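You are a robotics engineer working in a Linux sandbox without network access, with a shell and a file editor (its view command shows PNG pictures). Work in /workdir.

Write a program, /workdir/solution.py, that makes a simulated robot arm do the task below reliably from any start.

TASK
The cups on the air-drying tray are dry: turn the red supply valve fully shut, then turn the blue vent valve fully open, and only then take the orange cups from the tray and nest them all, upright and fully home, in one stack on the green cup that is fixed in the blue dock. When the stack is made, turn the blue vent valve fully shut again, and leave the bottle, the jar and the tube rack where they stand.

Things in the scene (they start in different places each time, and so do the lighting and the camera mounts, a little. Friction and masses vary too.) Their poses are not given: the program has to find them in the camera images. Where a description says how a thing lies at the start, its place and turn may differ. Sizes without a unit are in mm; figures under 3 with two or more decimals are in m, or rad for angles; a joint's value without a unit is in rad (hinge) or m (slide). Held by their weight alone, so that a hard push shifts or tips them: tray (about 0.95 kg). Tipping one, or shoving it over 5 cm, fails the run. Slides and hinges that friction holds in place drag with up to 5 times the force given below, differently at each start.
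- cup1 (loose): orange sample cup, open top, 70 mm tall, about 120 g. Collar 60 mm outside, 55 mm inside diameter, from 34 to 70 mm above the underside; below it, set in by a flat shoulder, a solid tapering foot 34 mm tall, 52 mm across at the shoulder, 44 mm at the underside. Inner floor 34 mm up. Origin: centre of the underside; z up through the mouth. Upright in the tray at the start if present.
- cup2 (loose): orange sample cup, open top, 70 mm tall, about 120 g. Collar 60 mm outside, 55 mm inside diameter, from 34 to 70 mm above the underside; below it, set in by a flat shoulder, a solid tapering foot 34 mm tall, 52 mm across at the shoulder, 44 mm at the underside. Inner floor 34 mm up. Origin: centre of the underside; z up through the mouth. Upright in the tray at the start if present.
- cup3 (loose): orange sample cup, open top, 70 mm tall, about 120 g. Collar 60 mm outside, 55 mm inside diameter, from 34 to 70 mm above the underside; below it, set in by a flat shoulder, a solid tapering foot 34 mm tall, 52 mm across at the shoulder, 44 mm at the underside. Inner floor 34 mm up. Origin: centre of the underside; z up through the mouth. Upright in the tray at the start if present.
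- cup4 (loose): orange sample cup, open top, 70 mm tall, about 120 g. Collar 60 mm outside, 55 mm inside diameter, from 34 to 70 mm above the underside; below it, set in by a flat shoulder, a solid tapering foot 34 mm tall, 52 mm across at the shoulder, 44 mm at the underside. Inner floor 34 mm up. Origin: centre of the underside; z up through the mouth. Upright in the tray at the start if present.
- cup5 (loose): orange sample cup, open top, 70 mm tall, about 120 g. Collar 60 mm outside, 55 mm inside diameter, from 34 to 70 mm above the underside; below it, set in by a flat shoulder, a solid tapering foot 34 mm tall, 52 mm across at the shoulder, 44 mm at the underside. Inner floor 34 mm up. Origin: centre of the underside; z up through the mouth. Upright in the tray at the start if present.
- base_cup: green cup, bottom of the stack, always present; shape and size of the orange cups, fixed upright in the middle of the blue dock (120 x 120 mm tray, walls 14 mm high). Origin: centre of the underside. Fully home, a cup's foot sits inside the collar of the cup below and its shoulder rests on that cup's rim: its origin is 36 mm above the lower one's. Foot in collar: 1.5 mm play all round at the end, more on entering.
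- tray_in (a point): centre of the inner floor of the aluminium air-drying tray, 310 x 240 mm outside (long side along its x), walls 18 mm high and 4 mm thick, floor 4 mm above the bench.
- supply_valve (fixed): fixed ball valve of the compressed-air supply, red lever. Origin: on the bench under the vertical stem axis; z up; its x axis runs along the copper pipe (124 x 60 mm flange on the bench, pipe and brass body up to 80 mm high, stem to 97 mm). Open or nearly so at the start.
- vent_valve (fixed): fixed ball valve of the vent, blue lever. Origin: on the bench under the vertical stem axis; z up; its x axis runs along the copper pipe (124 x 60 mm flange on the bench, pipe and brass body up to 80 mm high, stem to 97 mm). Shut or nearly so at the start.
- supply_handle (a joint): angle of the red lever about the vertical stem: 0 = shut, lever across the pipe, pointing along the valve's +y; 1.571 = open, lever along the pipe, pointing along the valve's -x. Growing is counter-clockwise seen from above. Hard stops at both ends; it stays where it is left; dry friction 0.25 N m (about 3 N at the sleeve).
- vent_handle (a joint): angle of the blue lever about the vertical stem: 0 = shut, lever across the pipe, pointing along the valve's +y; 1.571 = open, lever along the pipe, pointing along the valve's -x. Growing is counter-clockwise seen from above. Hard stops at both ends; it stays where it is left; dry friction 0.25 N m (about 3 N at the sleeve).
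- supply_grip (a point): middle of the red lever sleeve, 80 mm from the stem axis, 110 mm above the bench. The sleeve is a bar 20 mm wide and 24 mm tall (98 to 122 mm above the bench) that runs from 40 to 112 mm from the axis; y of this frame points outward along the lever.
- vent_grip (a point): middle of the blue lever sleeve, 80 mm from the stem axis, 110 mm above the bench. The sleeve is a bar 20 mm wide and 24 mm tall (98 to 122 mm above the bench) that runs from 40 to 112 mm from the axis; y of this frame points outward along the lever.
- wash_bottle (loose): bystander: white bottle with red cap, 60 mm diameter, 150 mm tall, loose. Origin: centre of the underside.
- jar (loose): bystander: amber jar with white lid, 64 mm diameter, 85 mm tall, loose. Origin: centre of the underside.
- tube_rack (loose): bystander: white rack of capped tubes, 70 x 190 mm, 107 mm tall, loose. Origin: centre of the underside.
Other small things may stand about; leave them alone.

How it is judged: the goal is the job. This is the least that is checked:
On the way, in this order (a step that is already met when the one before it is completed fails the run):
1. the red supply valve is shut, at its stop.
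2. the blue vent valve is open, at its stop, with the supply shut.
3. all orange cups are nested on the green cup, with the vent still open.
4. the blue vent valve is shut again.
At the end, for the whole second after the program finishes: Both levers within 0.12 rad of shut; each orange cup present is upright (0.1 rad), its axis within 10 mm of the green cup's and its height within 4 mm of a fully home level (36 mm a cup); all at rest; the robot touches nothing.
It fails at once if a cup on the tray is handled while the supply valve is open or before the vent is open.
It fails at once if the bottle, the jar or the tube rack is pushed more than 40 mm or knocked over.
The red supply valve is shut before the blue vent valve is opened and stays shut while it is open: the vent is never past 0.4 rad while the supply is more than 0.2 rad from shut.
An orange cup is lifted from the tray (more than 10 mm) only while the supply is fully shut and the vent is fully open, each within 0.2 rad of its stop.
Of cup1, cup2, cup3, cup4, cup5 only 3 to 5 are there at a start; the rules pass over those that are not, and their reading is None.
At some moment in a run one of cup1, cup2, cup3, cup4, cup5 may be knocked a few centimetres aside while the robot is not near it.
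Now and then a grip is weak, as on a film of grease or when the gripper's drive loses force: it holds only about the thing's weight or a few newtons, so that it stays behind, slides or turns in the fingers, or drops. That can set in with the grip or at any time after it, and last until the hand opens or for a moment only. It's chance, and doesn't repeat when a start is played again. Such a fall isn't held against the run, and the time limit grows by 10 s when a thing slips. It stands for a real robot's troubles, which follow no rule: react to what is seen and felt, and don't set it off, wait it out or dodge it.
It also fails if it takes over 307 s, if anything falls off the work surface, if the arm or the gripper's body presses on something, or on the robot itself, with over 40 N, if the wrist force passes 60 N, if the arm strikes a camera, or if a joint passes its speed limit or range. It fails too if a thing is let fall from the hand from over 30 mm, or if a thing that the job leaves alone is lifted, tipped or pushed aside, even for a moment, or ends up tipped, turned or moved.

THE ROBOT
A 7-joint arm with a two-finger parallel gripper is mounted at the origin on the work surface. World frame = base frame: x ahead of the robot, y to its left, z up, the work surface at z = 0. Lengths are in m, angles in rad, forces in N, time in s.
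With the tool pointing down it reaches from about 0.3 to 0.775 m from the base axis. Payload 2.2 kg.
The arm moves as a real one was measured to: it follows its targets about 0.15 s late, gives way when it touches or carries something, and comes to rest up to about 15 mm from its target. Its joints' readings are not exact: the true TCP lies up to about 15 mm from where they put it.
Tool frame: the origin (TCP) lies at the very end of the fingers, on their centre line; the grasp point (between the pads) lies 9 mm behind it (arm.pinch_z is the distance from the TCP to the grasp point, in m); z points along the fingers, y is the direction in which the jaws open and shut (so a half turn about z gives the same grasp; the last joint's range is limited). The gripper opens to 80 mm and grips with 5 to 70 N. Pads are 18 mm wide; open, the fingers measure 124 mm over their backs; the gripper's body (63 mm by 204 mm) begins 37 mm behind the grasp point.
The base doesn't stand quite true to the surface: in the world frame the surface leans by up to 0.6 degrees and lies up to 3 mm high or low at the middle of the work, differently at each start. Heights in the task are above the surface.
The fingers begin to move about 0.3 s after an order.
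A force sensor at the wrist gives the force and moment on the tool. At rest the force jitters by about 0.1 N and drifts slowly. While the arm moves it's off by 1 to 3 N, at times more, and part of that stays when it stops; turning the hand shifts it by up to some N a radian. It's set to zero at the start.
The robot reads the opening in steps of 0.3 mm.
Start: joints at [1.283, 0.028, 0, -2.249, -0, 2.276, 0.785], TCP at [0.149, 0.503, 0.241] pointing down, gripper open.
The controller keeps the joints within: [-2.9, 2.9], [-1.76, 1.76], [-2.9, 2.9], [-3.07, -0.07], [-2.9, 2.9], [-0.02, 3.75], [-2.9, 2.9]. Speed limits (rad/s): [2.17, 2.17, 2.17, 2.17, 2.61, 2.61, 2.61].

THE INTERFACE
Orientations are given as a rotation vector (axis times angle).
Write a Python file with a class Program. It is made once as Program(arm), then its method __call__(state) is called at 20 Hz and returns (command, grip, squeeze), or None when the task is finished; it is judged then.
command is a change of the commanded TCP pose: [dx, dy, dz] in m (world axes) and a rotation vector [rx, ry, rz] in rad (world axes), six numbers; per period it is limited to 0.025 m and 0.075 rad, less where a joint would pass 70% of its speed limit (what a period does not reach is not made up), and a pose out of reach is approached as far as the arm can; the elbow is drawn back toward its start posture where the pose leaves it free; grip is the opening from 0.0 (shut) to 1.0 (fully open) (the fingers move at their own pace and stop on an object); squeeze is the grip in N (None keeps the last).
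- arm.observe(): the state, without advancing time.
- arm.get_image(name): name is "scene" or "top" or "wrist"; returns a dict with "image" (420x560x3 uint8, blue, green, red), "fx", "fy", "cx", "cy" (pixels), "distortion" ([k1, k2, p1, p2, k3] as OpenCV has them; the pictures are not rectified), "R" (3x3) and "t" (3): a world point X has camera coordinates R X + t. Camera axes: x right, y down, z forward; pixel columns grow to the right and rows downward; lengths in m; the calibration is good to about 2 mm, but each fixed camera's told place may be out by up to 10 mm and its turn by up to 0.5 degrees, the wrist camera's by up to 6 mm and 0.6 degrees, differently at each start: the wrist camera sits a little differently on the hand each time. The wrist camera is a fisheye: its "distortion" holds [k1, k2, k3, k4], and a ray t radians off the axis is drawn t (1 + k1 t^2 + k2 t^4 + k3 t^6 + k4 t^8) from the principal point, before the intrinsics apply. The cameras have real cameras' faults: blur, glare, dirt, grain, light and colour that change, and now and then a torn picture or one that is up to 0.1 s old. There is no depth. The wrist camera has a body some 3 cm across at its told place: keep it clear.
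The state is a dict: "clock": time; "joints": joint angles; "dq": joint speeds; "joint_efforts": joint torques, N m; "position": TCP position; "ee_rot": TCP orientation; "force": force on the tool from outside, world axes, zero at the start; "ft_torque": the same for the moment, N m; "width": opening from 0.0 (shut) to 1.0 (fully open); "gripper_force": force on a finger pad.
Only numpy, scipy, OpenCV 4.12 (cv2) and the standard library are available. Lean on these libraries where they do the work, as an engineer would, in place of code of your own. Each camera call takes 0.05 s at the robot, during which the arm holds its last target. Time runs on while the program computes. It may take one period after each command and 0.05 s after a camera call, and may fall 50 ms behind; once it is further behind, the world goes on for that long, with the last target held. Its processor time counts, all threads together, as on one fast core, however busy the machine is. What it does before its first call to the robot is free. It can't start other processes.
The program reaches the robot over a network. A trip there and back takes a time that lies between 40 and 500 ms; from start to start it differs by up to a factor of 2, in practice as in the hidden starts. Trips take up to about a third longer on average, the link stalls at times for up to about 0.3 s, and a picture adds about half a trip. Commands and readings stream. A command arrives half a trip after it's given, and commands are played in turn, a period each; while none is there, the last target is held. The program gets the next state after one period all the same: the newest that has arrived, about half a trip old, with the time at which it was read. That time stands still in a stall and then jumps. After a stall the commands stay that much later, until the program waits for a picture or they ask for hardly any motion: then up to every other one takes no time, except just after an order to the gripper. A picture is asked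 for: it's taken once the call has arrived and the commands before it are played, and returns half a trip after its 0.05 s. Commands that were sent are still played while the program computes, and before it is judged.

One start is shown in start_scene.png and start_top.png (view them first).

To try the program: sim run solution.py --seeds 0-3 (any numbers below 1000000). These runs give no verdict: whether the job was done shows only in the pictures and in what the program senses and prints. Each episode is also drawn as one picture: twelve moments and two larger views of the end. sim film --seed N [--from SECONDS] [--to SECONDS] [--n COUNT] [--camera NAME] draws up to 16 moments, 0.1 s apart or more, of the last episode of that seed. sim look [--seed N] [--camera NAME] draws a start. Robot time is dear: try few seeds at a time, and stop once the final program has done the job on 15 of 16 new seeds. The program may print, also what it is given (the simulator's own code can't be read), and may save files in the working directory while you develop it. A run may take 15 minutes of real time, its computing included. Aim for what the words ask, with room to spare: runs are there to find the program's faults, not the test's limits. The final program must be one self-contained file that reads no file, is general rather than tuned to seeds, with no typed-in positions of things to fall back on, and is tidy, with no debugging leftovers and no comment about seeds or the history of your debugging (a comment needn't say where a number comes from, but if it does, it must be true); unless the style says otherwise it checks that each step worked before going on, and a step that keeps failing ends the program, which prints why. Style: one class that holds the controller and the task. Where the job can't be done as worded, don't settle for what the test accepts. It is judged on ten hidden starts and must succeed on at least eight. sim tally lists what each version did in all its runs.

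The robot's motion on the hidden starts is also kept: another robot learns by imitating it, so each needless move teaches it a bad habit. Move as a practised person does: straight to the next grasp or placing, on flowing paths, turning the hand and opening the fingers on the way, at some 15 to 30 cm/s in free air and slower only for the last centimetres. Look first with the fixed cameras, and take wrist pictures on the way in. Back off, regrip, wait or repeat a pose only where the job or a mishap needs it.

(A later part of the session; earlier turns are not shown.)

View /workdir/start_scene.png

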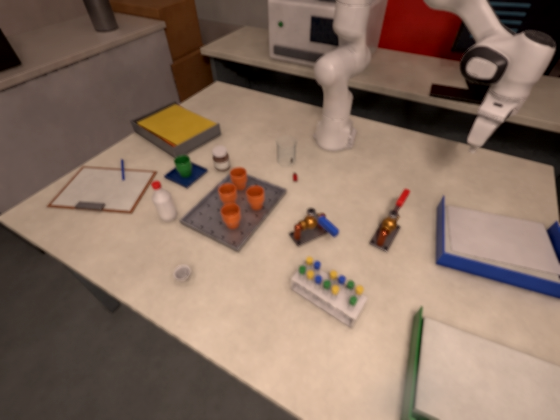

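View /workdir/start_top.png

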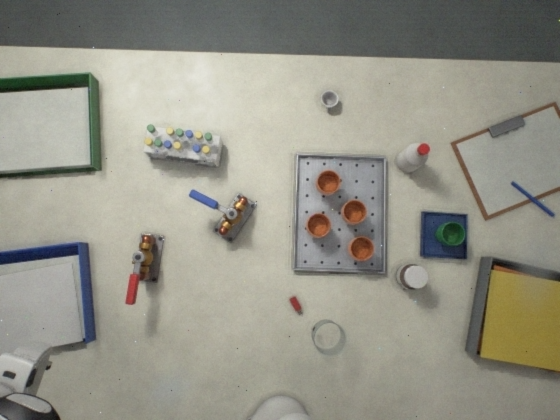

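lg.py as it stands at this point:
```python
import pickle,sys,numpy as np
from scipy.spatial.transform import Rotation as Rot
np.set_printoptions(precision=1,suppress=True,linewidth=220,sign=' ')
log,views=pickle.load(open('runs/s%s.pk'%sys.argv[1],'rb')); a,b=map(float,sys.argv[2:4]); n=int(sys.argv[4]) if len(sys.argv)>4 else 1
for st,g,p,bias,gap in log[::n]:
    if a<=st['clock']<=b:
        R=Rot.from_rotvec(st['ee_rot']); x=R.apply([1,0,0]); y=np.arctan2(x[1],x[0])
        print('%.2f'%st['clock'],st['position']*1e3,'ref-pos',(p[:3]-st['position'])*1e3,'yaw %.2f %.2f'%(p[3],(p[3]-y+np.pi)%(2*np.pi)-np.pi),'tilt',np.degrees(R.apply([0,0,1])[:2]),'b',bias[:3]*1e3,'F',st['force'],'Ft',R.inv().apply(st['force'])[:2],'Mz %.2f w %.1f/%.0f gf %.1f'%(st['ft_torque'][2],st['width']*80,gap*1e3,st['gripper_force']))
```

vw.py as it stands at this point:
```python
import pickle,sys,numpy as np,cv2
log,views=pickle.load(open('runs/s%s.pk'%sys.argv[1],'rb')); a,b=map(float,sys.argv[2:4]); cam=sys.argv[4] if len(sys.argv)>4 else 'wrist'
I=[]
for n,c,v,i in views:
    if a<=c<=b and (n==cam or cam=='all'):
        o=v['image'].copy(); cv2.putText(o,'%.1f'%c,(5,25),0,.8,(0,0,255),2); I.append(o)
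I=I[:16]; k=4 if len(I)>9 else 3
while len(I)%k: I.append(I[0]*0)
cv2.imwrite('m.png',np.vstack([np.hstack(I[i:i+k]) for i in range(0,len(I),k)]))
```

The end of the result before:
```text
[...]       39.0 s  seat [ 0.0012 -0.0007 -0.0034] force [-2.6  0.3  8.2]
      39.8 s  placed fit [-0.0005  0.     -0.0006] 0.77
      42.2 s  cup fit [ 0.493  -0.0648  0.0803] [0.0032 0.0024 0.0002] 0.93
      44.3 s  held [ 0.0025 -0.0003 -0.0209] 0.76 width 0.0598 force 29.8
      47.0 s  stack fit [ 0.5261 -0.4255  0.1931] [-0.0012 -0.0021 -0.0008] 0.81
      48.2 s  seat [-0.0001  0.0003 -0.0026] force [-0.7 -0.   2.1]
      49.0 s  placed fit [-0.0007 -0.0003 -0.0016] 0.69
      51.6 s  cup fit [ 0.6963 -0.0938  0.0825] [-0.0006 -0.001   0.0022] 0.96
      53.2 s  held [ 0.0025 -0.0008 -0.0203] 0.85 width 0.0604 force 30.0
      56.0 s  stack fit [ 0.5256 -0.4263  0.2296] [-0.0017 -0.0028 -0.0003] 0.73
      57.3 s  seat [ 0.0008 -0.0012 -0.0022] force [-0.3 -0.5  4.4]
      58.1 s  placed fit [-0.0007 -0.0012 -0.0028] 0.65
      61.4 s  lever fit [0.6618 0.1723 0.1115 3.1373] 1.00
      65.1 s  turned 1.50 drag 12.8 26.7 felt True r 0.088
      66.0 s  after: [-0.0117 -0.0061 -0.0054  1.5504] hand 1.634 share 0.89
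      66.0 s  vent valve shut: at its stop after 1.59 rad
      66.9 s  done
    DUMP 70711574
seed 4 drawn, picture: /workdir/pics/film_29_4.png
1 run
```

```bash
cd /workdir; python3 lg.py 4 5.5 8 2;  python3 lg.py 4 16 31 3; python3 vw.py 4 16 40
```

View /workdir/m.png

View /workdir/pics/film_29_4.png

```text
5.54 [ 409.4  375.7  110.1] ref-pos [45.3 25.9 -0.9] yaw 1.98 -0.39 tilt [ 0.2  1. ] b [ 4.7  4.4 -0.5] F [-6.3 -4.4  1.5] Ft [ 1.4 -7.5] Mz -0.02 w 19.7/0 gf 30.3
5.64 [ 414.5  380.6  110.2] ref-pos [49.4 22.7 -0.9] yaw 1.88 -0.40 tilt [-0.  1.] b [ 4.7  4.4 -0.5] F [-9.3 -6.   4.1] Ft [  1.7 -10.9] Mz -0.36 w 19.7/0 gf 30.1
5.74 [ 419.1  384.4  110.3] ref-pos [54.1 20.  -1. ] yaw 1.80 -0.42 tilt [-0.3  1. ] b [ 4.7  4.4 -0.5] F [-12.1  -8.7   4.5] Ft [  0.5 -14.9] Mz -0.59 w 19.7/0 gf 30.2
5.84 [ 424.1  387.8  110.3] ref-pos [58.4 16.8 -1.1] yaw 1.74 -0.42 tilt [-0.6  1. ] b [ 4.7  4.4 -0.5] F [-15.4  -8.3   3.7] Ft [  1.6 -17.4] Mz -0.67 w 19.7/0 gf 30.4
5.95 [ 431.   391.8  110.4] ref-pos [61.  12.1 -1.2] yaw 1.66 -0.41 tilt [-0.8  1.1] b [ 4.7  4.4 -0.5] F [-16.3  -7.7   3.1] Ft [  1. -18.] Mz -0.72 w 20.0/0 gf 30.7
6.04 [ 438.   395.   110.5] ref-pos [63.3  7.1 -1.2] yaw 1.58 -0.41 tilt [-0.9  1.2] b [ 4.7  4.4 -0.5] F [-16.3  -6.7   3.2] Ft [  0.5 -17.7] Mz -0.75 w 20.0/0 gf 31.0
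6.14 [ 446.4  398.   110.5] ref-pos [64.   1.1 -1.2] yaw 1.49 -0.41 tilt [-0.9  1.3] b [ 4.7  4.4 -0.5] F [-17.   -5.5   2.9] Ft [  0.3 -17.9] Mz -0.76 w 20.4/0 gf 31.4
6.24 [ 455.   400.1  110.5] ref-pos [62.4 -4.7 -1.3] yaw 1.39 -0.42 tilt [-1.   1.3] b [ 4.7  4.4 -0.5] F [-18.3  -5.3   4.1] Ft [ -0.6 -19.1] Mz -0.80 w 20.7/0 gf 32.0
6.35 [ 464.2  401.4  110.5] ref-pos [57.8 -9.5 -1.3] yaw 1.30 -0.43 tilt [-1.   1.3] b [ 4.7  4.4 -0.5] F [-19.6  -5.    4. ] Ft [ -1.6 -20.2] Mz -0.83 w 21.3/0 gf 32.7
6.44 [ 472.   401.6  110.6] ref-pos [ 52.8 -12.8  -1.3] yaw 1.21 -0.45 tilt [-1.1  1.3] b [ 4.7  4.4 -0.5] F [-19.3  -4.3   3.6] Ft [ -2.4 -19.7] Mz -0.86 w 21.6/0 gf 33.2
6.54 [ 480.3  401.   110.6] ref-pos [ 46.9 -15.1  -1.3] yaw 1.13 -0.46 tilt [-1.1  1.3] b [ 4.7  4.4 -0.5] F [-19.   -2.9   4.2] Ft [ -2.6 -19.1] Mz -0.85 w 21.9/0 gf 33.7
6.65 [ 489.3  399.3  110.6] ref-pos [ 40.4 -16.4  -1.3] yaw 1.03 -0.45 tilt [-1.1  1.3] b [ 4.7  4.4 -0.5] F [-20.2  -2.5   4.9] Ft [ -4.1 -20. ] Mz -0.87 w 22.3/0 gf 33.9
6.74 [ 491.1  398.4  110.4] ref-pos [ 41.5 -17.6  -1.2] yaw 1.00 -0.42 tilt [-1.8  1.3] b [ 4.7  4.4 -0.5] F [-26.9  -1.6   6.6] Ft [ -5.7 -26.6] Mz 0.04 w 21.6/0 gf 28.2
6.85 [ 490.9  397.4  110.3] ref-pos [27.1 -9.6 -1.1] yaw 1.14 -0.20 tilt [-2.3  1.2] b [ 4.7  4.4 -0.5] F [-28.7  -0.2   6. ] Ft [ -6.8 -28.1] Mz 0.21 w 20.7/48 gf 29.0
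6.94 [ 490.8  396.6  110.2] ref-pos [11.8 -0.8 -1. ] yaw 1.31 0.04 tilt [-2.5  1.3] b [ 4.7  4.4 -0.5] F [-30.2   1.2   7.3] Ft [ -7.8 -29.5] Mz 0.76 w 20.4/48 gf 30.4
7.04 [ 490.7  395.8  110.2] ref-pos [ 3.3  3.8 -0.9] yaw 1.36 0.16 tilt [-2.8  1.3] b [ 4.7  4.4 -0.5] F [-32.2   2.    7. ] Ft [ -9.7 -31.1] Mz 1.04 w 21.0/48 gf 31.9
7.15 [ 490.6  394.9  110.2] ref-pos [ 3.5  4.7 -0.9] yaw 1.36 0.24 tilt [-3.   1.4] b [ 4.7  4.4 -0.5] F [-33.7   2.8   6.2] Ft [-12.1 -31.9] Mz 1.14 w 22.3/48 gf 33.8
7.24 [ 490.1  395.2  110.1] ref-pos [ 3.9  4.5 -0.8] yaw 1.36 0.25 tilt [-3.1  1.4] b [ 4.7  4.4 -0.5] F [-28.5  -2.    7.2] Ft [-14.4 -25. ] Mz 1.19 w 22.6/48 gf 34.2
7.34 [ 489.5  395.6  109.9] ref-pos [ 4.6  4.1 -0.7] yaw 1.36 0.20 tilt [-2.8  0.8] b [ 4.7  4.4 -0.5] F [-14.4  -4.5   8.1] Ft [ -9.9 -11.8] Mz 0.24 w 21.6/48 gf 27.4
7.44 [ 490.7  398.4  110.2] ref-pos [ 3.4  1.2 -0.9] yaw 1.36 0.12 tilt [-1.8  0.6] b [ 4.7  4.4 -0.5] F [-0.2  0.6 -0.1] Ft [ 0.5 -0.4] Mz 0.03 w 23.9/48 gf 0.0
7.54 [ 493.4  403.1  110.2] ref-pos [ 0.7 -3.5 -0.9] yaw 1.36 0.07 tilt [-0.6  1.1] b [ 4.7  4.4 -0.5] F [ 0.2  0.5  0.2] Ft [ 0.6  0. ] Mz 0.02 w 32.8/48 gf 0.0
7.64 [ 494.2  403.8  109.5] ref-pos [-0.2 -4.2  1.8] yaw 1.36 0.05 tilt [-0.2  1.1] b [ 4.6  4.1 -0.4] F [-0.1  0.6  0. ] Ft [ 0.5 -0.2] Mz 0.00 w 42.6/48 gf 0.0
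16.05 [ 523.1 -128.8  158.8] ref-pos [ -0.6 -63.5  -2.3] yaw 2.66 -0.06 tilt [-1.6 -0.6] b [-4.9 -1.2  3. ] F [-0.9 -0.6 -0.9] Ft [ 0.5 -0.9] Mz -0.00 w 80.1/80 gf 0.0
16.20 [ 514.9 -166.   160.8] ref-pos [  6.8 -33.2 -17.5] yaw 2.65 -0.02 tilt [-1.3 -0.5] b [-4.2 -1.2  3. ] F [-0.5  0.  -0.4] Ft [ 0.5 -0.2] Mz -0.00 w 80.1/80 gf 0.0
16.35 [ 508.9 -195.6  162.4] ref-pos [ 12.8  -3.7 -35.6] yaw 2.65 0.01 tilt [-0.9 -0.3] b [-2.4 -1.1  2.9] F [-0.5 -1.7  0.5] Ft [-0.4 -1.7] Mz 0.01 w 80.1/80 gf 0.0
16.72 [ 511.7 -197.   125.2] ref-pos [10.  -2.2 -8.9] yaw 2.65 0.02 tilt [-1.1 -0.1] b [ 0.  -1.3  3. ] F [ 0.6  0.3 -1.9] Ft [-0.4  0.6] Mz 0.02 w 80.1/80 gf 0.0
17.06 [ 515.3 -199.6  121.2] ref-pos [  5.9   2.2 -12.2] yaw 2.65 0.02 tilt [-0.9 -0.2] b [ 1.6 -1.2  3.1] F [ 0.3  0.  -0. ] Ft [-0.2  0.2] Mz -0.00 w 80.1/80 gf 0.0
17.22 [ 515.6 -199.1  119.5] ref-pos [  5.    3.8 -21.2] yaw 2.65 0.02 tilt [-0.9 -0.1] b [ 3.2 -1.2  3.1] F [ 0.3 -0.3  0.6] Ft [-0.4 -0.1] Mz -0.01 w 80.1/80 gf 0.0
17.36 [ 516.7 -197.2  114.5] ref-pos [  3.8   1.9 -20.8] yaw 2.65 0.01 tilt [-0.8 -0.1] b [ 4.6 -1.2  2.9] F [ 0.4  0.   0.9] Ft [-0.3  0.2] Mz 0.00 w 80.1/80 gf 0.0
17.51 [ 517.9 -194.9  103.6] ref-pos [  2.6  -0.4 -15.9] yaw 2.65 0.01 tilt [-0.6  0. ] b [ 5.5 -1.3  2.7] F [ 0.5  0.5 -0. ] Ft [-0.2  0.7] Mz 0.01 w 80.1/80 gf 0.0
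17.66 [ 518.6 -194.9   95.4] ref-pos [  1.9  -0.4 -21.7] yaw 2.65 0.00 tilt [-0.4 -0. ] b [ 6.1 -1.5  2.6] F [ 0.8 -0.2 -0.3] Ft [-0.8  0.2] Mz -0.00 w 80.1/80 gf 0.0
17.81 [ 519.2 -195.3   91.3] ref-pos [  1.3   0.  -29. ] yaw 2.65 0.00 tilt [-0.1 -0. ] b [ 6.5 -1.5  2.6] F [ 0.4 -0.3  1.2] Ft [-0.5 -0. ] Mz 0.00 w 80.1/0 gf 0.0
17.96 [ 519.  -194.9   80.2] ref-pos [  1.6  -0.3 -20.5] yaw 2.65 -0.00 tilt [-0.   0.1] b [ 6.9 -1.5  2.4] F [ 0.6  0.3  0. ] Ft [-0.4  0.6] Mz 0.01 w 80.1/0 gf 0.0
18.11 [ 518.6 -194.7   65.5] ref-pos [ 1.9 -0.6 -5.8] yaw 2.65 -0.00 tilt [ 0.  0.] b [ 7.5 -1.7  2.2] F [ 0.8  0.  -0.5] Ft [-0.7  0.4] Mz 0.01 w 80.1/0 gf 0.0
18.26 [ 520.8 -195.4   60.2] ref-pos [-0.2  0.1 -0.5] yaw 2.65 -0.00 tilt [ 0.1  0. ] b [ 7.7 -1.7  2. ] F [ 0.3 -0.3 -1. ] Ft [-0.4 -0.1] Mz 0.00 w 73.8/0 gf 0.0
18.42 [ 523.3 -196.    61.7] ref-pos [-2.7  0.8 -1.9] yaw 2.65 -0.00 tilt [ 0.4  0. ] b [ 7.  -1.5  1.6] F [ 0.6 -0.4 -0.8] Ft [-0.7 -0.1] Mz -0.05 w 59.5/0 gf 30.0
18.77 [ 523.3 -196.    61.6] ref-pos [-2.8  0.8  4.1] yaw 2.65 -0.00 tilt [ 0.4  0.2] b [ 6.1 -1.3  1. ] F [ 0.2 -0.2  1.6] Ft [-0.3 -0.1] Mz 0.02 w 59.5/0 gf 29.9
18.92 [ 523.3 -196.    61.6] ref-pos [-2.8  0.8 28.1] yaw 2.65 0.00 tilt [ 0.5  0.2] b [ 5.3 -1.   0.9] F [ 0.  -0.3  1.4] Ft [-0.1 -0.2] Mz 0.02 w 59.5/0 gf 29.9
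19.07 [ 524.4 -196.3   62.6] ref-pos [-3.9  1.  57.1] yaw 2.65 -0.00 tilt [ 0.6  0.1] b [ 4.6 -0.9  0.9] F [-0.2  0.1 -2.4] Ft [ 0.2 -0. ] Mz -0.00 w 59.5/0 gf 29.9
19.23 [ 531.  -198.    79.5] ref-pos [-10.4   2.7  68.7] yaw 2.65 -0.00 tilt [ 1.8 -0.2] b [ 3.7 -0.6  0.9] F [-0.3 -0.2 -2.7] Ft [ 0.2 -0.3] Mz -0.01 w 59.5/0 gf 29.9
19.37 [ 534.  -197.6  110.4] ref-pos [-13.2 -13.2  52. ] yaw 2.64 -0.01 tilt [ 2.2  0. ] b [ 2.1 -0.4  1. ] F [ 0.1 -0.2 -1. ] Ft [-0.2 -0.2] Mz 0.01 w 59.5/0 gf 29.9
19.52 [ 532.7 -197.2  144. ] ref-pos [-11.2 -49.9  21. ] yaw 2.62 -0.04 tilt [ 2.1  0.3] b [ 0.3 -0.4  1. ] F [ 0.7  0.6 -0.2] Ft [-0.3  0.8] Mz -0.01 w 59.5/0 gf 29.9
19.68 [ 526.4 -208.9  163.6] ref-pos [ -4.3 -77.1   3.8] yaw 2.59 -0.05 tilt [ 1.9  0.3] b [-0.7 -0.4  1. ] F [ 0.9  1.8  0.8] Ft [ 0.1  2. ] Mz -0.02 w 59.5/0 gf 29.9
19.82 [ 518.4 -242.8  167.5] ref-pos [  4.4 -82.2   2.1] yaw 2.57 -0.04 tilt [ 1.7 -0.1] b [-0.7 -0.4  0.9] F [-0.4  1.4 -1. ] Ft [ 1.1  1. ] Mz -0.01 w 59.5/0 gf 29.9
19.97 [ 514.1 -286.1  170. ] ref-pos [  9.4 -77.8   2. ] yaw 2.54 -0.04 tilt [ 1.5 -0.6] b [-0.2 -0.4  0.7] F [-0.3 -0.9 -1.2] Ft [-0.2 -1. ] Mz 0.00 w 59.5/0 gf 29.9
20.12 [ 514.8 -324.4  171.8] ref-pos [  9.3 -78.1   2.5] yaw 2.52 -0.04 tilt [ 1.3 -0.9] b [ 0.3 -0.4  0.6] F [ 0.2  0.2 -1.2] Ft [-0.1  0.3] Mz 0.00 w 59.5/0 gf 29.9
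20.27 [ 515.9 -364.5  173.9] ref-pos [  8.6 -60.4  -2.4] yaw 2.50 -0.04 tilt [ 0.9 -1.3] b [ 0.9 -0.4  0.4] F [ 0.4  0.  -0.5] Ft [-0.3  0.2] Mz -0.00 w 59.5/0 gf 29.9
20.43 [ 516.  -402.6  175.9] ref-pos [  8.6 -24.7 -14.1] yaw 2.50 -0.01 tilt [ 0.6 -1.5] b [ 1.9 -0.4  0.3] F [ 0.9 -1.9 -1.1] Ft [-1.8 -1. ] Mz -0.01 w 59.5/0 gf 29.9
20.57 [ 516.8 -426.6  172.5] ref-pos [  7.7  -0.3 -20.4] yaw 2.50 0.00 tilt [ 0.4 -1.3] b [ 3.2 -0.3  0.4] F [ 0.3 -2.4 -0.6] Ft [-1.7 -1.7] Mz -0.01 w 59.5/0 gf 29.9
20.93 [ 524.6 -426.3  150.1] ref-pos [-0.1  0.9 -7.2] yaw 2.50 -0.01 tilt [-0.5 -0.4] b [ 3.4 -0.5  0.8] F [ 0.2 -0.2 -1.9] Ft [-0.3 -0. ] Mz 0.01 w 59.5/0 gf 29.9
21.07 [ 524.8 -427.3  150.5] ref-pos [ -0.3   2.5 -18. ] yaw 2.50 -0.01 tilt [-0.4 -0.4] b [ 3.3 -0.5  0.9] F [ 0.   0.  -0.6] Ft [-0.  0.] Mz -0.00 w 59.5/0 gf 29.9
21.22 [ 524.1 -425.3  144. ] ref-pos [  0.5   0.6 -22. ] yaw 2.50 -0.01 tilt [-0.8  0. ] b [ 3.3 -0.5  0.9] F [ 0.5  0.1 -0.9] Ft [-0.3  0.3] Mz -0.02 w 59.5/0 gf 29.9
21.38 [ 522.9 -423.2  132.9] ref-pos [  1.7  -1.6 -20.7] yaw 2.50 -0.01 tilt [-1.3  0.6] b [ 3.6 -0.6  0.9] F [-0.8 -0.2  8.9] Ft [ 0.8 -0.7] Mz 0.03 w 59.5/0 gf 30.0
21.52 [ 523.1 -423.4  132.8] ref-pos [  1.4  -1.3 -21.8] yaw 2.50 -0.01 tilt [-1.1  0.8] b [ 3.6 -0.6  0.9] F [-0.9  1.2 12.3] Ft [ 1.7  0.5] Mz -0.05 w 59.5/80 gf 30.0
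22.07 [ 523.6 -422.5  119.8] ref-pos [ 0.9 -2.2  5.4] yaw 2.50 -0.01 tilt [-0.9  1.1] b [ 3.6 -0.6  0.9] F [ 0.7  0.6  0.3] Ft [-0.2  0.9] Mz -0.00 w 69.3/80 gf 0.2
22.43 [ 528.5 -427.7  121.4] ref-pos [-4.   2.9 17.8] yaw 2.50 -0.00 tilt [ 0.1  0.3] b [ 2.8 -0.1  0.7] F [ 0.4  0.2  0.4] Ft [-0.3  0.4] Mz -0.01 w 80.1/80 gf 0.0
22.57 [ 529.4 -428.3  125. ] ref-pos [-1.2 10.4 27. ] yaw 2.50 -0.00 tilt [ 0.3  0.1] b [ 1.8  0.6  0.6] F [ 0.5 -0.2 -0.8] Ft [-0.6  0.1] Mz 0.01 w 80.1/80 gf 0.0
22.73 [ 531.2 -429.1  133. ] ref-pos [ 12.1  38.5  22.7] yaw 2.50 -0.00 tilt [ 0.8 -0.1] b [ 1.2  0.8  0.7] F [-0.1 -0.4 -0.2] Ft [-0.2 -0.4] Mz 0.00 w 80.1/80 gf 0.0
22.88 [ 535.8 -422.8  147.5] ref-pos [ 26.1  66.4  10.2] yaw 2.50 -0.01 tilt [ 1.2  0.2] b [ 1.1  0.8  0.9] F [-0.4 -2.4  0.6] Ft [-1.1 -2.2] Mz 0.01 w 80.1/80 gf 0.0
23.03 [ 553.1 -393.   154.5] ref-pos [ 27.6  70.7   5. ] yaw 2.50 -0.02 tilt [ 1.5  1.2] b [ 1.   0.8  1. ] F [-0.1 -0.9  0.7] Ft [-0.5 -0.7] Mz -0.01 w 80.1/80 gf 0.0
23.18 [ 574.9 -351.4  153.9] ref-pos [ 24.6  63.3   7.5] yaw 2.50 -0.02 tilt [ 1.2  1.6] b [ 1.   0.8  1.2] F [ 0.5  1.1 -1. ] Ft [ 0.3  1.2] Mz -0.01 w 80.1/80 gf 0.0
23.32 [ 592.8 -317.3  155.2] ref-pos [ 25.3  63.3   8.1] yaw 2.50 -0.02 tilt [ 1.   1.5] b [ 0.9  0.8  1.5] F [ 0.5  0.4 -0.8] Ft [-0.1  0.6] Mz 0.00 w 80.1/80 gf 0.0
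23.48 [ 611.  -282.1  158.1] ref-pos [ 25.9  62.3   7.1] yaw 2.50 -0.02 tilt [ 1.1  1.4] b [ 0.8  0.8  1.7] F [ 0.  -0.7 -0. ] Ft [-0.5 -0.6] Mz -0.00 w 80.1/80 gf 0.0
23.62 [ 625.9 -248.3  159.8] ref-pos [ 24.1  52.5   3.4] yaw 2.50 -0.02 tilt [ 1.1  1.4] b [ 0.7  0.8  1.9] F [ 0.1 -0.4  0.1] Ft [-0.3 -0.3] Mz 0.01 w 80.1/80 gf 0.0
23.77 [ 641.2 -212.5  162.8] ref-pos [ 11.4  21.3 -12.6] yaw 2.50 -0.01 tilt [ 1.2  1.2] b [ 0.7  0.7  2.1] F [ 1.3  0.1  0.1] Ft [-1.   0.8] Mz -0.01 w 80.1/80 gf 0.0
23.93 [ 651.  -187.1  165.3] ref-pos [  1.5  -4.2 -31.6] yaw 2.50 -0.01 tilt [ 1.1  1. ] b [ 0.6  0.6  2.1] F [ 1.2  0.8  0.4] Ft [-0.5  1.3] Mz -0.00 w 80.1/80 gf 0.0
24.27 [ 645.1 -186.9  131.5] ref-pos [  6.7  -5.4 -11.6] yaw 2.50 -0.00 tilt [-1.4  1.2] b [ 1.5  0.1  2.3] F [-0.2 -0.4 -1.6] Ft [-0.1 -0.5] Mz 0.00 w 80.1/80 gf 0.0
24.42 [ 647.3 -187.7  127.4] ref-pos [  2.7  -6.8 -19.3] yaw 2.50 -0.00 tilt [-1.4  1.1] b [ 2.8 -0.7  2.4] F [ 0.6  0.  -0.3] Ft [-0.5  0.4] Mz -0.00 w 80.1/80 gf 0.0
24.57 [ 647.9 -188.5  124.9] ref-pos [  1.8  -6.5 -26.8] yaw 2.50 -0.00 tilt [-1.3  1. ] b [ 3.7 -1.4  2.4] F [ 0.1  0.7  0.5] Ft [ 0.4  0.6] Mz 0.01 w 80.1/80 gf 0.0
24.72 [ 647.9 -191.4  112.5] ref-pos [  1.8  -3.5 -18.3] yaw 2.50 0.00 tilt [-1.1  0.8] b [ 4.4 -2.2  2.3] F [ 0.5  0.2  0.6] Ft [-0.3  0.5] Mz 0.01 w 80.1/80 gf 0.0
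24.88 [ 648.6 -193.3   98.2] ref-pos [  1.1  -1.7 -13. ] yaw 2.50 0.00 tilt [-0.8  0.6] b [ 4.8 -2.8  2.2] F [-0.  -0.3 -0.6] Ft [-0.2 -0.3] Mz 0.00 w 80.1/80 gf 0.0
25.02 [ 650.  -193.9   94. ] ref-pos [ -0.3  -1.1 -23.6] yaw 2.50 0.00 tilt [-0.5  0.4] b [ 4.8 -3.2  2.2] F [ 0.2 -0.7  0. ] Ft [-0.6 -0.4] Mz -0.00 w 80.1/80 gf 0.0
25.17 [ 650.7 -194.6   89.4] ref-pos [ -1.   -0.4 -27.4] yaw 2.50 0.00 tilt [-0.2  0.3] b [ 4.6 -3.3  2.2] F [ 0.1 -0.   1. ] Ft [-0.1 -0. ] Mz -0.01 w 80.1/0 gf 0.0
25.32 [ 650.  -195.    73.5] ref-pos [ -0.3   0.  -12.3] yaw 2.50 0.00 tilt [-0.1  0.2] b [ 4.5 -3.3  2.1] F [ 0.5 -0.4 -0.5] Ft [-0.6 -0.1] Mz 0.00 w 80.1/0 gf 0.0
25.48 [ 649.6 -195.2   61. ] ref-pos [ 0.1  0.2  0.2] yaw 2.50 0.00 tilt [ 0.   0.1] b [ 4.5 -3.3  2. ] F [-0.2 -0.1 -1.4] Ft [ 0.1 -0.2] Mz 0.00 w 79.8/0 gf 0.0
25.62 [ 650.5 -195.5   60.2] ref-pos [-0.8  0.5  1. ] yaw 2.50 0.00 tilt [ 0.2  0.1] b [ 4.3 -3.2  2.4] F [ 0.2 -0.2 -0.1] Ft [-0.3 -0. ] Mz -0.01 w 68.4/0 gf 0.0
25.77 [ 651.  -195.5   60.5] ref-pos [-1.3  0.6  0.7] yaw 2.50 0.00 tilt [ 0.3  0. ] b [ 3.9 -3.   2.6] F [ 0.4 -0.   0.2] Ft [-0.3  0.2] Mz -0.01 w 60.4/0 gf 30.0
26.12 [ 651.  -195.5   60.6] ref-pos [-1.3  0.6 12.7] yaw 2.50 -0.00 tilt [ 0.3 -0. ] b [ 3.5 -2.8  2.8] F [ 0.3 -0.  -0.7] Ft [-0.2  0.2] Mz 0.01 w 59.5/0 gf 30.0
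26.27 [ 651.2 -195.5   60.7] ref-pos [-1.5  0.6 40.5] yaw 2.50 -0.00 tilt [ 0.3 -0. ] b [ 3.1 -2.6  2.8] F [ 0.1 -0.  -1.5] Ft [-0.1  0.1] Mz 0.01 w 59.5/0 gf 30.0
26.41 [ 654.5 -196.3   67.4] ref-pos [-4.8  1.3 63.8] yaw 2.50 -0.00 tilt [ 0.9 -0.2] b [ 2.6 -2.5  2.8] F [-0.6 -0.2 -3.4] Ft [ 0.4 -0.5] Mz 0.00 w 59.5/0 gf 30.0
26.56 [ 660.7 -197.8   93.8] ref-pos [-12.2   0.6  62.4] yaw 2.50 -0.00 tilt [ 2.1 -0.6] b [ 1.6 -2.2  2.8] F [ 0.5 -0.5 -2.7] Ft [-0.6 -0.2] Mz 0.01 w 59.5/0 gf 30.0
26.71 [ 661.2 -197.9  129.9] ref-pos [-23.5 -19.4  37.8] yaw 2.50 -0.00 tilt [ 2.2 -0.7] b [ 0.5 -2.   2.8] F [ 1.5 -0.2 -0.1] Ft [-1.3  0.7] Mz 0.01 w 59.5/0 gf 30.0
26.86 [ 657.7 -200.   158.7] ref-pos [-38.  -51.   17.3] yaw 2.50 0.00 tilt [ 1.7 -0.8] b [ 0.2 -2.   2.8] F [ 0.8  1.6  0.4] Ft [ 0.3  1.8] Mz 0.01 w 59.5/0 gf 30.0
27.01 [ 646.7 -219.5  169.8] ref-pos [-45.  -65.1  14.4] yaw 2.50 0.02 tilt [ 1.  -1.3] b [ 0.1 -2.   2.8] F [ 1.1  2.5 -0.6] Ft [ 0.7  2.7] Mz -0.01 w 59.5/0 gf 30.0
27.16 [ 627.3 -258.8  172.7] ref-pos [-43.5 -59.4  19.7] yaw 2.50 0.03 tilt [ 0.4 -1.7] b [ 0.  -1.9  2.8] F [-0.3  2.1 -1.9] Ft [ 1.6  1.5] Mz -0.02 w 59.5/0 gf 30.0
27.32 [ 606.8 -298.1  180.5] ref-pos [-39.8 -51.2  19.4] yaw 2.50 0.04 tilt [ 0.2 -1.9] b [-0.  -1.9  2.9] F [ 0.7  0.2 -1.9] Ft [-0.4  0.6] Mz -0.02 w 59.5/0 gf 30.0
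27.46 [ 589.6 -327.9  189.8] ref-pos [-38.7 -51.5  16.5] yaw 2.50 0.03 tilt [-0.  -2.1] b [-0.1 -1.9  3. ] F [-0.1  0.3 -1.6] Ft [ 0.3  0.2] Mz -0.00 w 59.5/0 gf 30.0
27.61 [ 570.1 -359.   197.9] ref-pos [-35.8 -51.5  13.8] yaw 2.50 0.03 tilt [-0.2 -2.3] b [-0.1 -1.9  3.1] F [-0.8 -1.1 -0.3] Ft [-0.1 -1.4] Mz -0.00 w 59.5/0 gf 30.0
27.76 [ 550.6 -387.7  203.5] ref-pos [-23.3 -35.8   4.5] yaw 2.50 0.02 tilt [-0.3 -2.3] b [-0.1 -1.8  3.2] F [-0.4  0.3 -1.1] Ft [ 0.5  0. ] Mz -0.00 w 59.5/0 gf 30.0
27.91 [ 531.9 -416.8  209.5] ref-pos [ -4.6  -6.7 -12.1] yaw 2.50 0.02 tilt [-0.3 -2.2] b [-0.1 -1.8  3.4] F [-0.  -1.3  0.2] Ft [-0.8 -1. ] Mz -0.00 w 59.5/0 gf 30.0
28.27 [ 523.  -424.1  196.5] ref-pos [ 5.1  0.5 -9.1] yaw 2.50 0.01 tilt [-0.9 -0.8] b [ 0.4 -1.7  3.7] F [ 0.8  0.4 -1.9] Ft [-0.4  0.8] Mz 0.00 w 59.5/0 gf 30.0
28.41 [ 523.1 -423.5  192.9] ref-pos [  6.6  -0.6 -13.7] yaw 2.50 0.01 tilt [-1.1 -0.6] b [ 1.5 -1.7  3.9] F [ 0.4 -0.3 -0.9] Ft [-0.4  0. ] Mz -0.02 w 59.5/0 gf 30.0
28.56 [ 523.1 -423.1  191. ] ref-pos [  6.8  -1.1 -13.1] yaw 2.50 0.01 tilt [-1.1 -0.4] b [ 2.7 -1.7  3.8] F [ 0.2 -0.1 -0.2] Ft [-0.2  0.1] Mz 0.00 w 59.5/0 gf 30.0
28.71 [ 523.2 -421.9  182.5] ref-pos [ 6.8 -2.3 -4.6] yaw 2.50 0.00 tilt [-1.5  0.1] b [ 4.5 -2.3  3.4] F [ 0.1 -0.2 -1.1] Ft [-0.2 -0.1] Mz -0.01 w 59.5/0 gf 30.0
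28.86 [ 525.5 -422.6  178.5] ref-pos [ 4.4 -1.7 -0.5] yaw 2.50 0.00 tilt [-1.3  0.3] b [ 6.1 -2.9  3.2] F [ 0.4  0.2 -1.6] Ft [-0.3  0.4] Mz -0.00 w 59.5/0 gf 30.0
29.01 [ 527.6 -423.7  179.8] ref-pos [ 2.4 -0.6 -1.9] yaw 2.50 0.00 tilt [-0.8  0.3] b [ 7.1 -3.2  2.7] F [ 0.3  0.1 -1.2] Ft [-0.1  0.3] Mz 0.00 w 59.5/0 gf 30.0
29.17 [ 529.1 -424.2  180.4] ref-pos [ 0.9 -0.  -6.7] yaw 2.50 -0.00 tilt [-0.4  0.3] b [ 7.6 -3.3  2. ] F [ 0.2  0.  -1. ] Ft [-0.1  0.1] Mz 0.00 w 59.5/0 gf 30.0
29.32 [ 530.3 -424.6  179.5] ref-pos [ -0.3   0.4 -15.5] yaw 2.50 -0.00 tilt [-0.1  0.2] b [ 7.6 -3.2  1.7] F [ 0.1 -0.5 -0.9] Ft [-0.4 -0.3] Mz 0.00 w 59.5/0 gf 30.0
29.46 [ 531.2 -424.9  175.5] ref-pos [ -1.3   0.7 -22.1] yaw 2.50 -0.00 tilt [ 0.1  0.2] b [ 7.3 -3.1  1.7] F [ 0.3 -0.3 -0.4] Ft [-0.5 -0.1] Mz -0.01 w 59.5/0 gf 30.0
29.61 [ 532.1 -425.4  165.4] ref-pos [ -2.1   1.1 -21. ] yaw 2.50 -0.00 tilt [ 0.1  0.2] b [ 7.2 -3.   1.6] F [ 0.3  0.4 -1.1] Ft [-0.   0.5] Mz 0.01 w 59.5/0 gf 30.0
29.76 [ 532.7 -425.9  153.6] ref-pos [ -2.8   1.6 -15.7] yaw 2.50 -0.00 tilt [ 0.1  0.3] b [ 7.2 -3.   1.6] F [ 0.4 -0.7 -0.9] Ft [-0.7 -0.3] Mz -0.01 w 59.5/0 gf 30.0
29.91 [ 533.2 -426.2  144.2] ref-pos [ -3.2   2.  -12.3] yaw 2.50 -0.00 tilt [ 0.1  0.3] b [ 7.2 -3.   1.6] F [ 0.3 -0.3 -1.1] Ft [-0.4 -0.1] Mz 0.00 w 59.5/0 gf 30.0
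30.06 [ 533.5 -426.4  138. ] ref-pos [ -3.6   2.1 -11.6] yaw 2.50 -0.00 tilt [ 0.1  0.3] b [ 7.2 -3.   1.6] F [ 0.4 -0.3 -1.1] Ft [-0.4 -0. ] Mz 0.00 w 59.5/0 gf 30.0
30.21 [ 534.  -426.6  133.3] ref-pos [-4.1  2.3 -7.9] yaw 2.50 -0.00 tilt [ 0.2  0.3] b [ 7.2 -3.   1.6] F [ 0.6  0.2  2.4] Ft [-0.3  0.5] Mz -0.00 w 59.5/80 gf 30.0
30.77 [ 534.2 -426.5  128.5] ref-pos [-4.3  2.2  1.3] yaw 2.50 -0.00 tilt [ 0.3  0.3] b [ 7.2 -3.   1.6] F [ 0.4 -0.2  0.2] Ft [-0.4  0.1] Mz -0.01 w 70.0/80 gf 0.0
```

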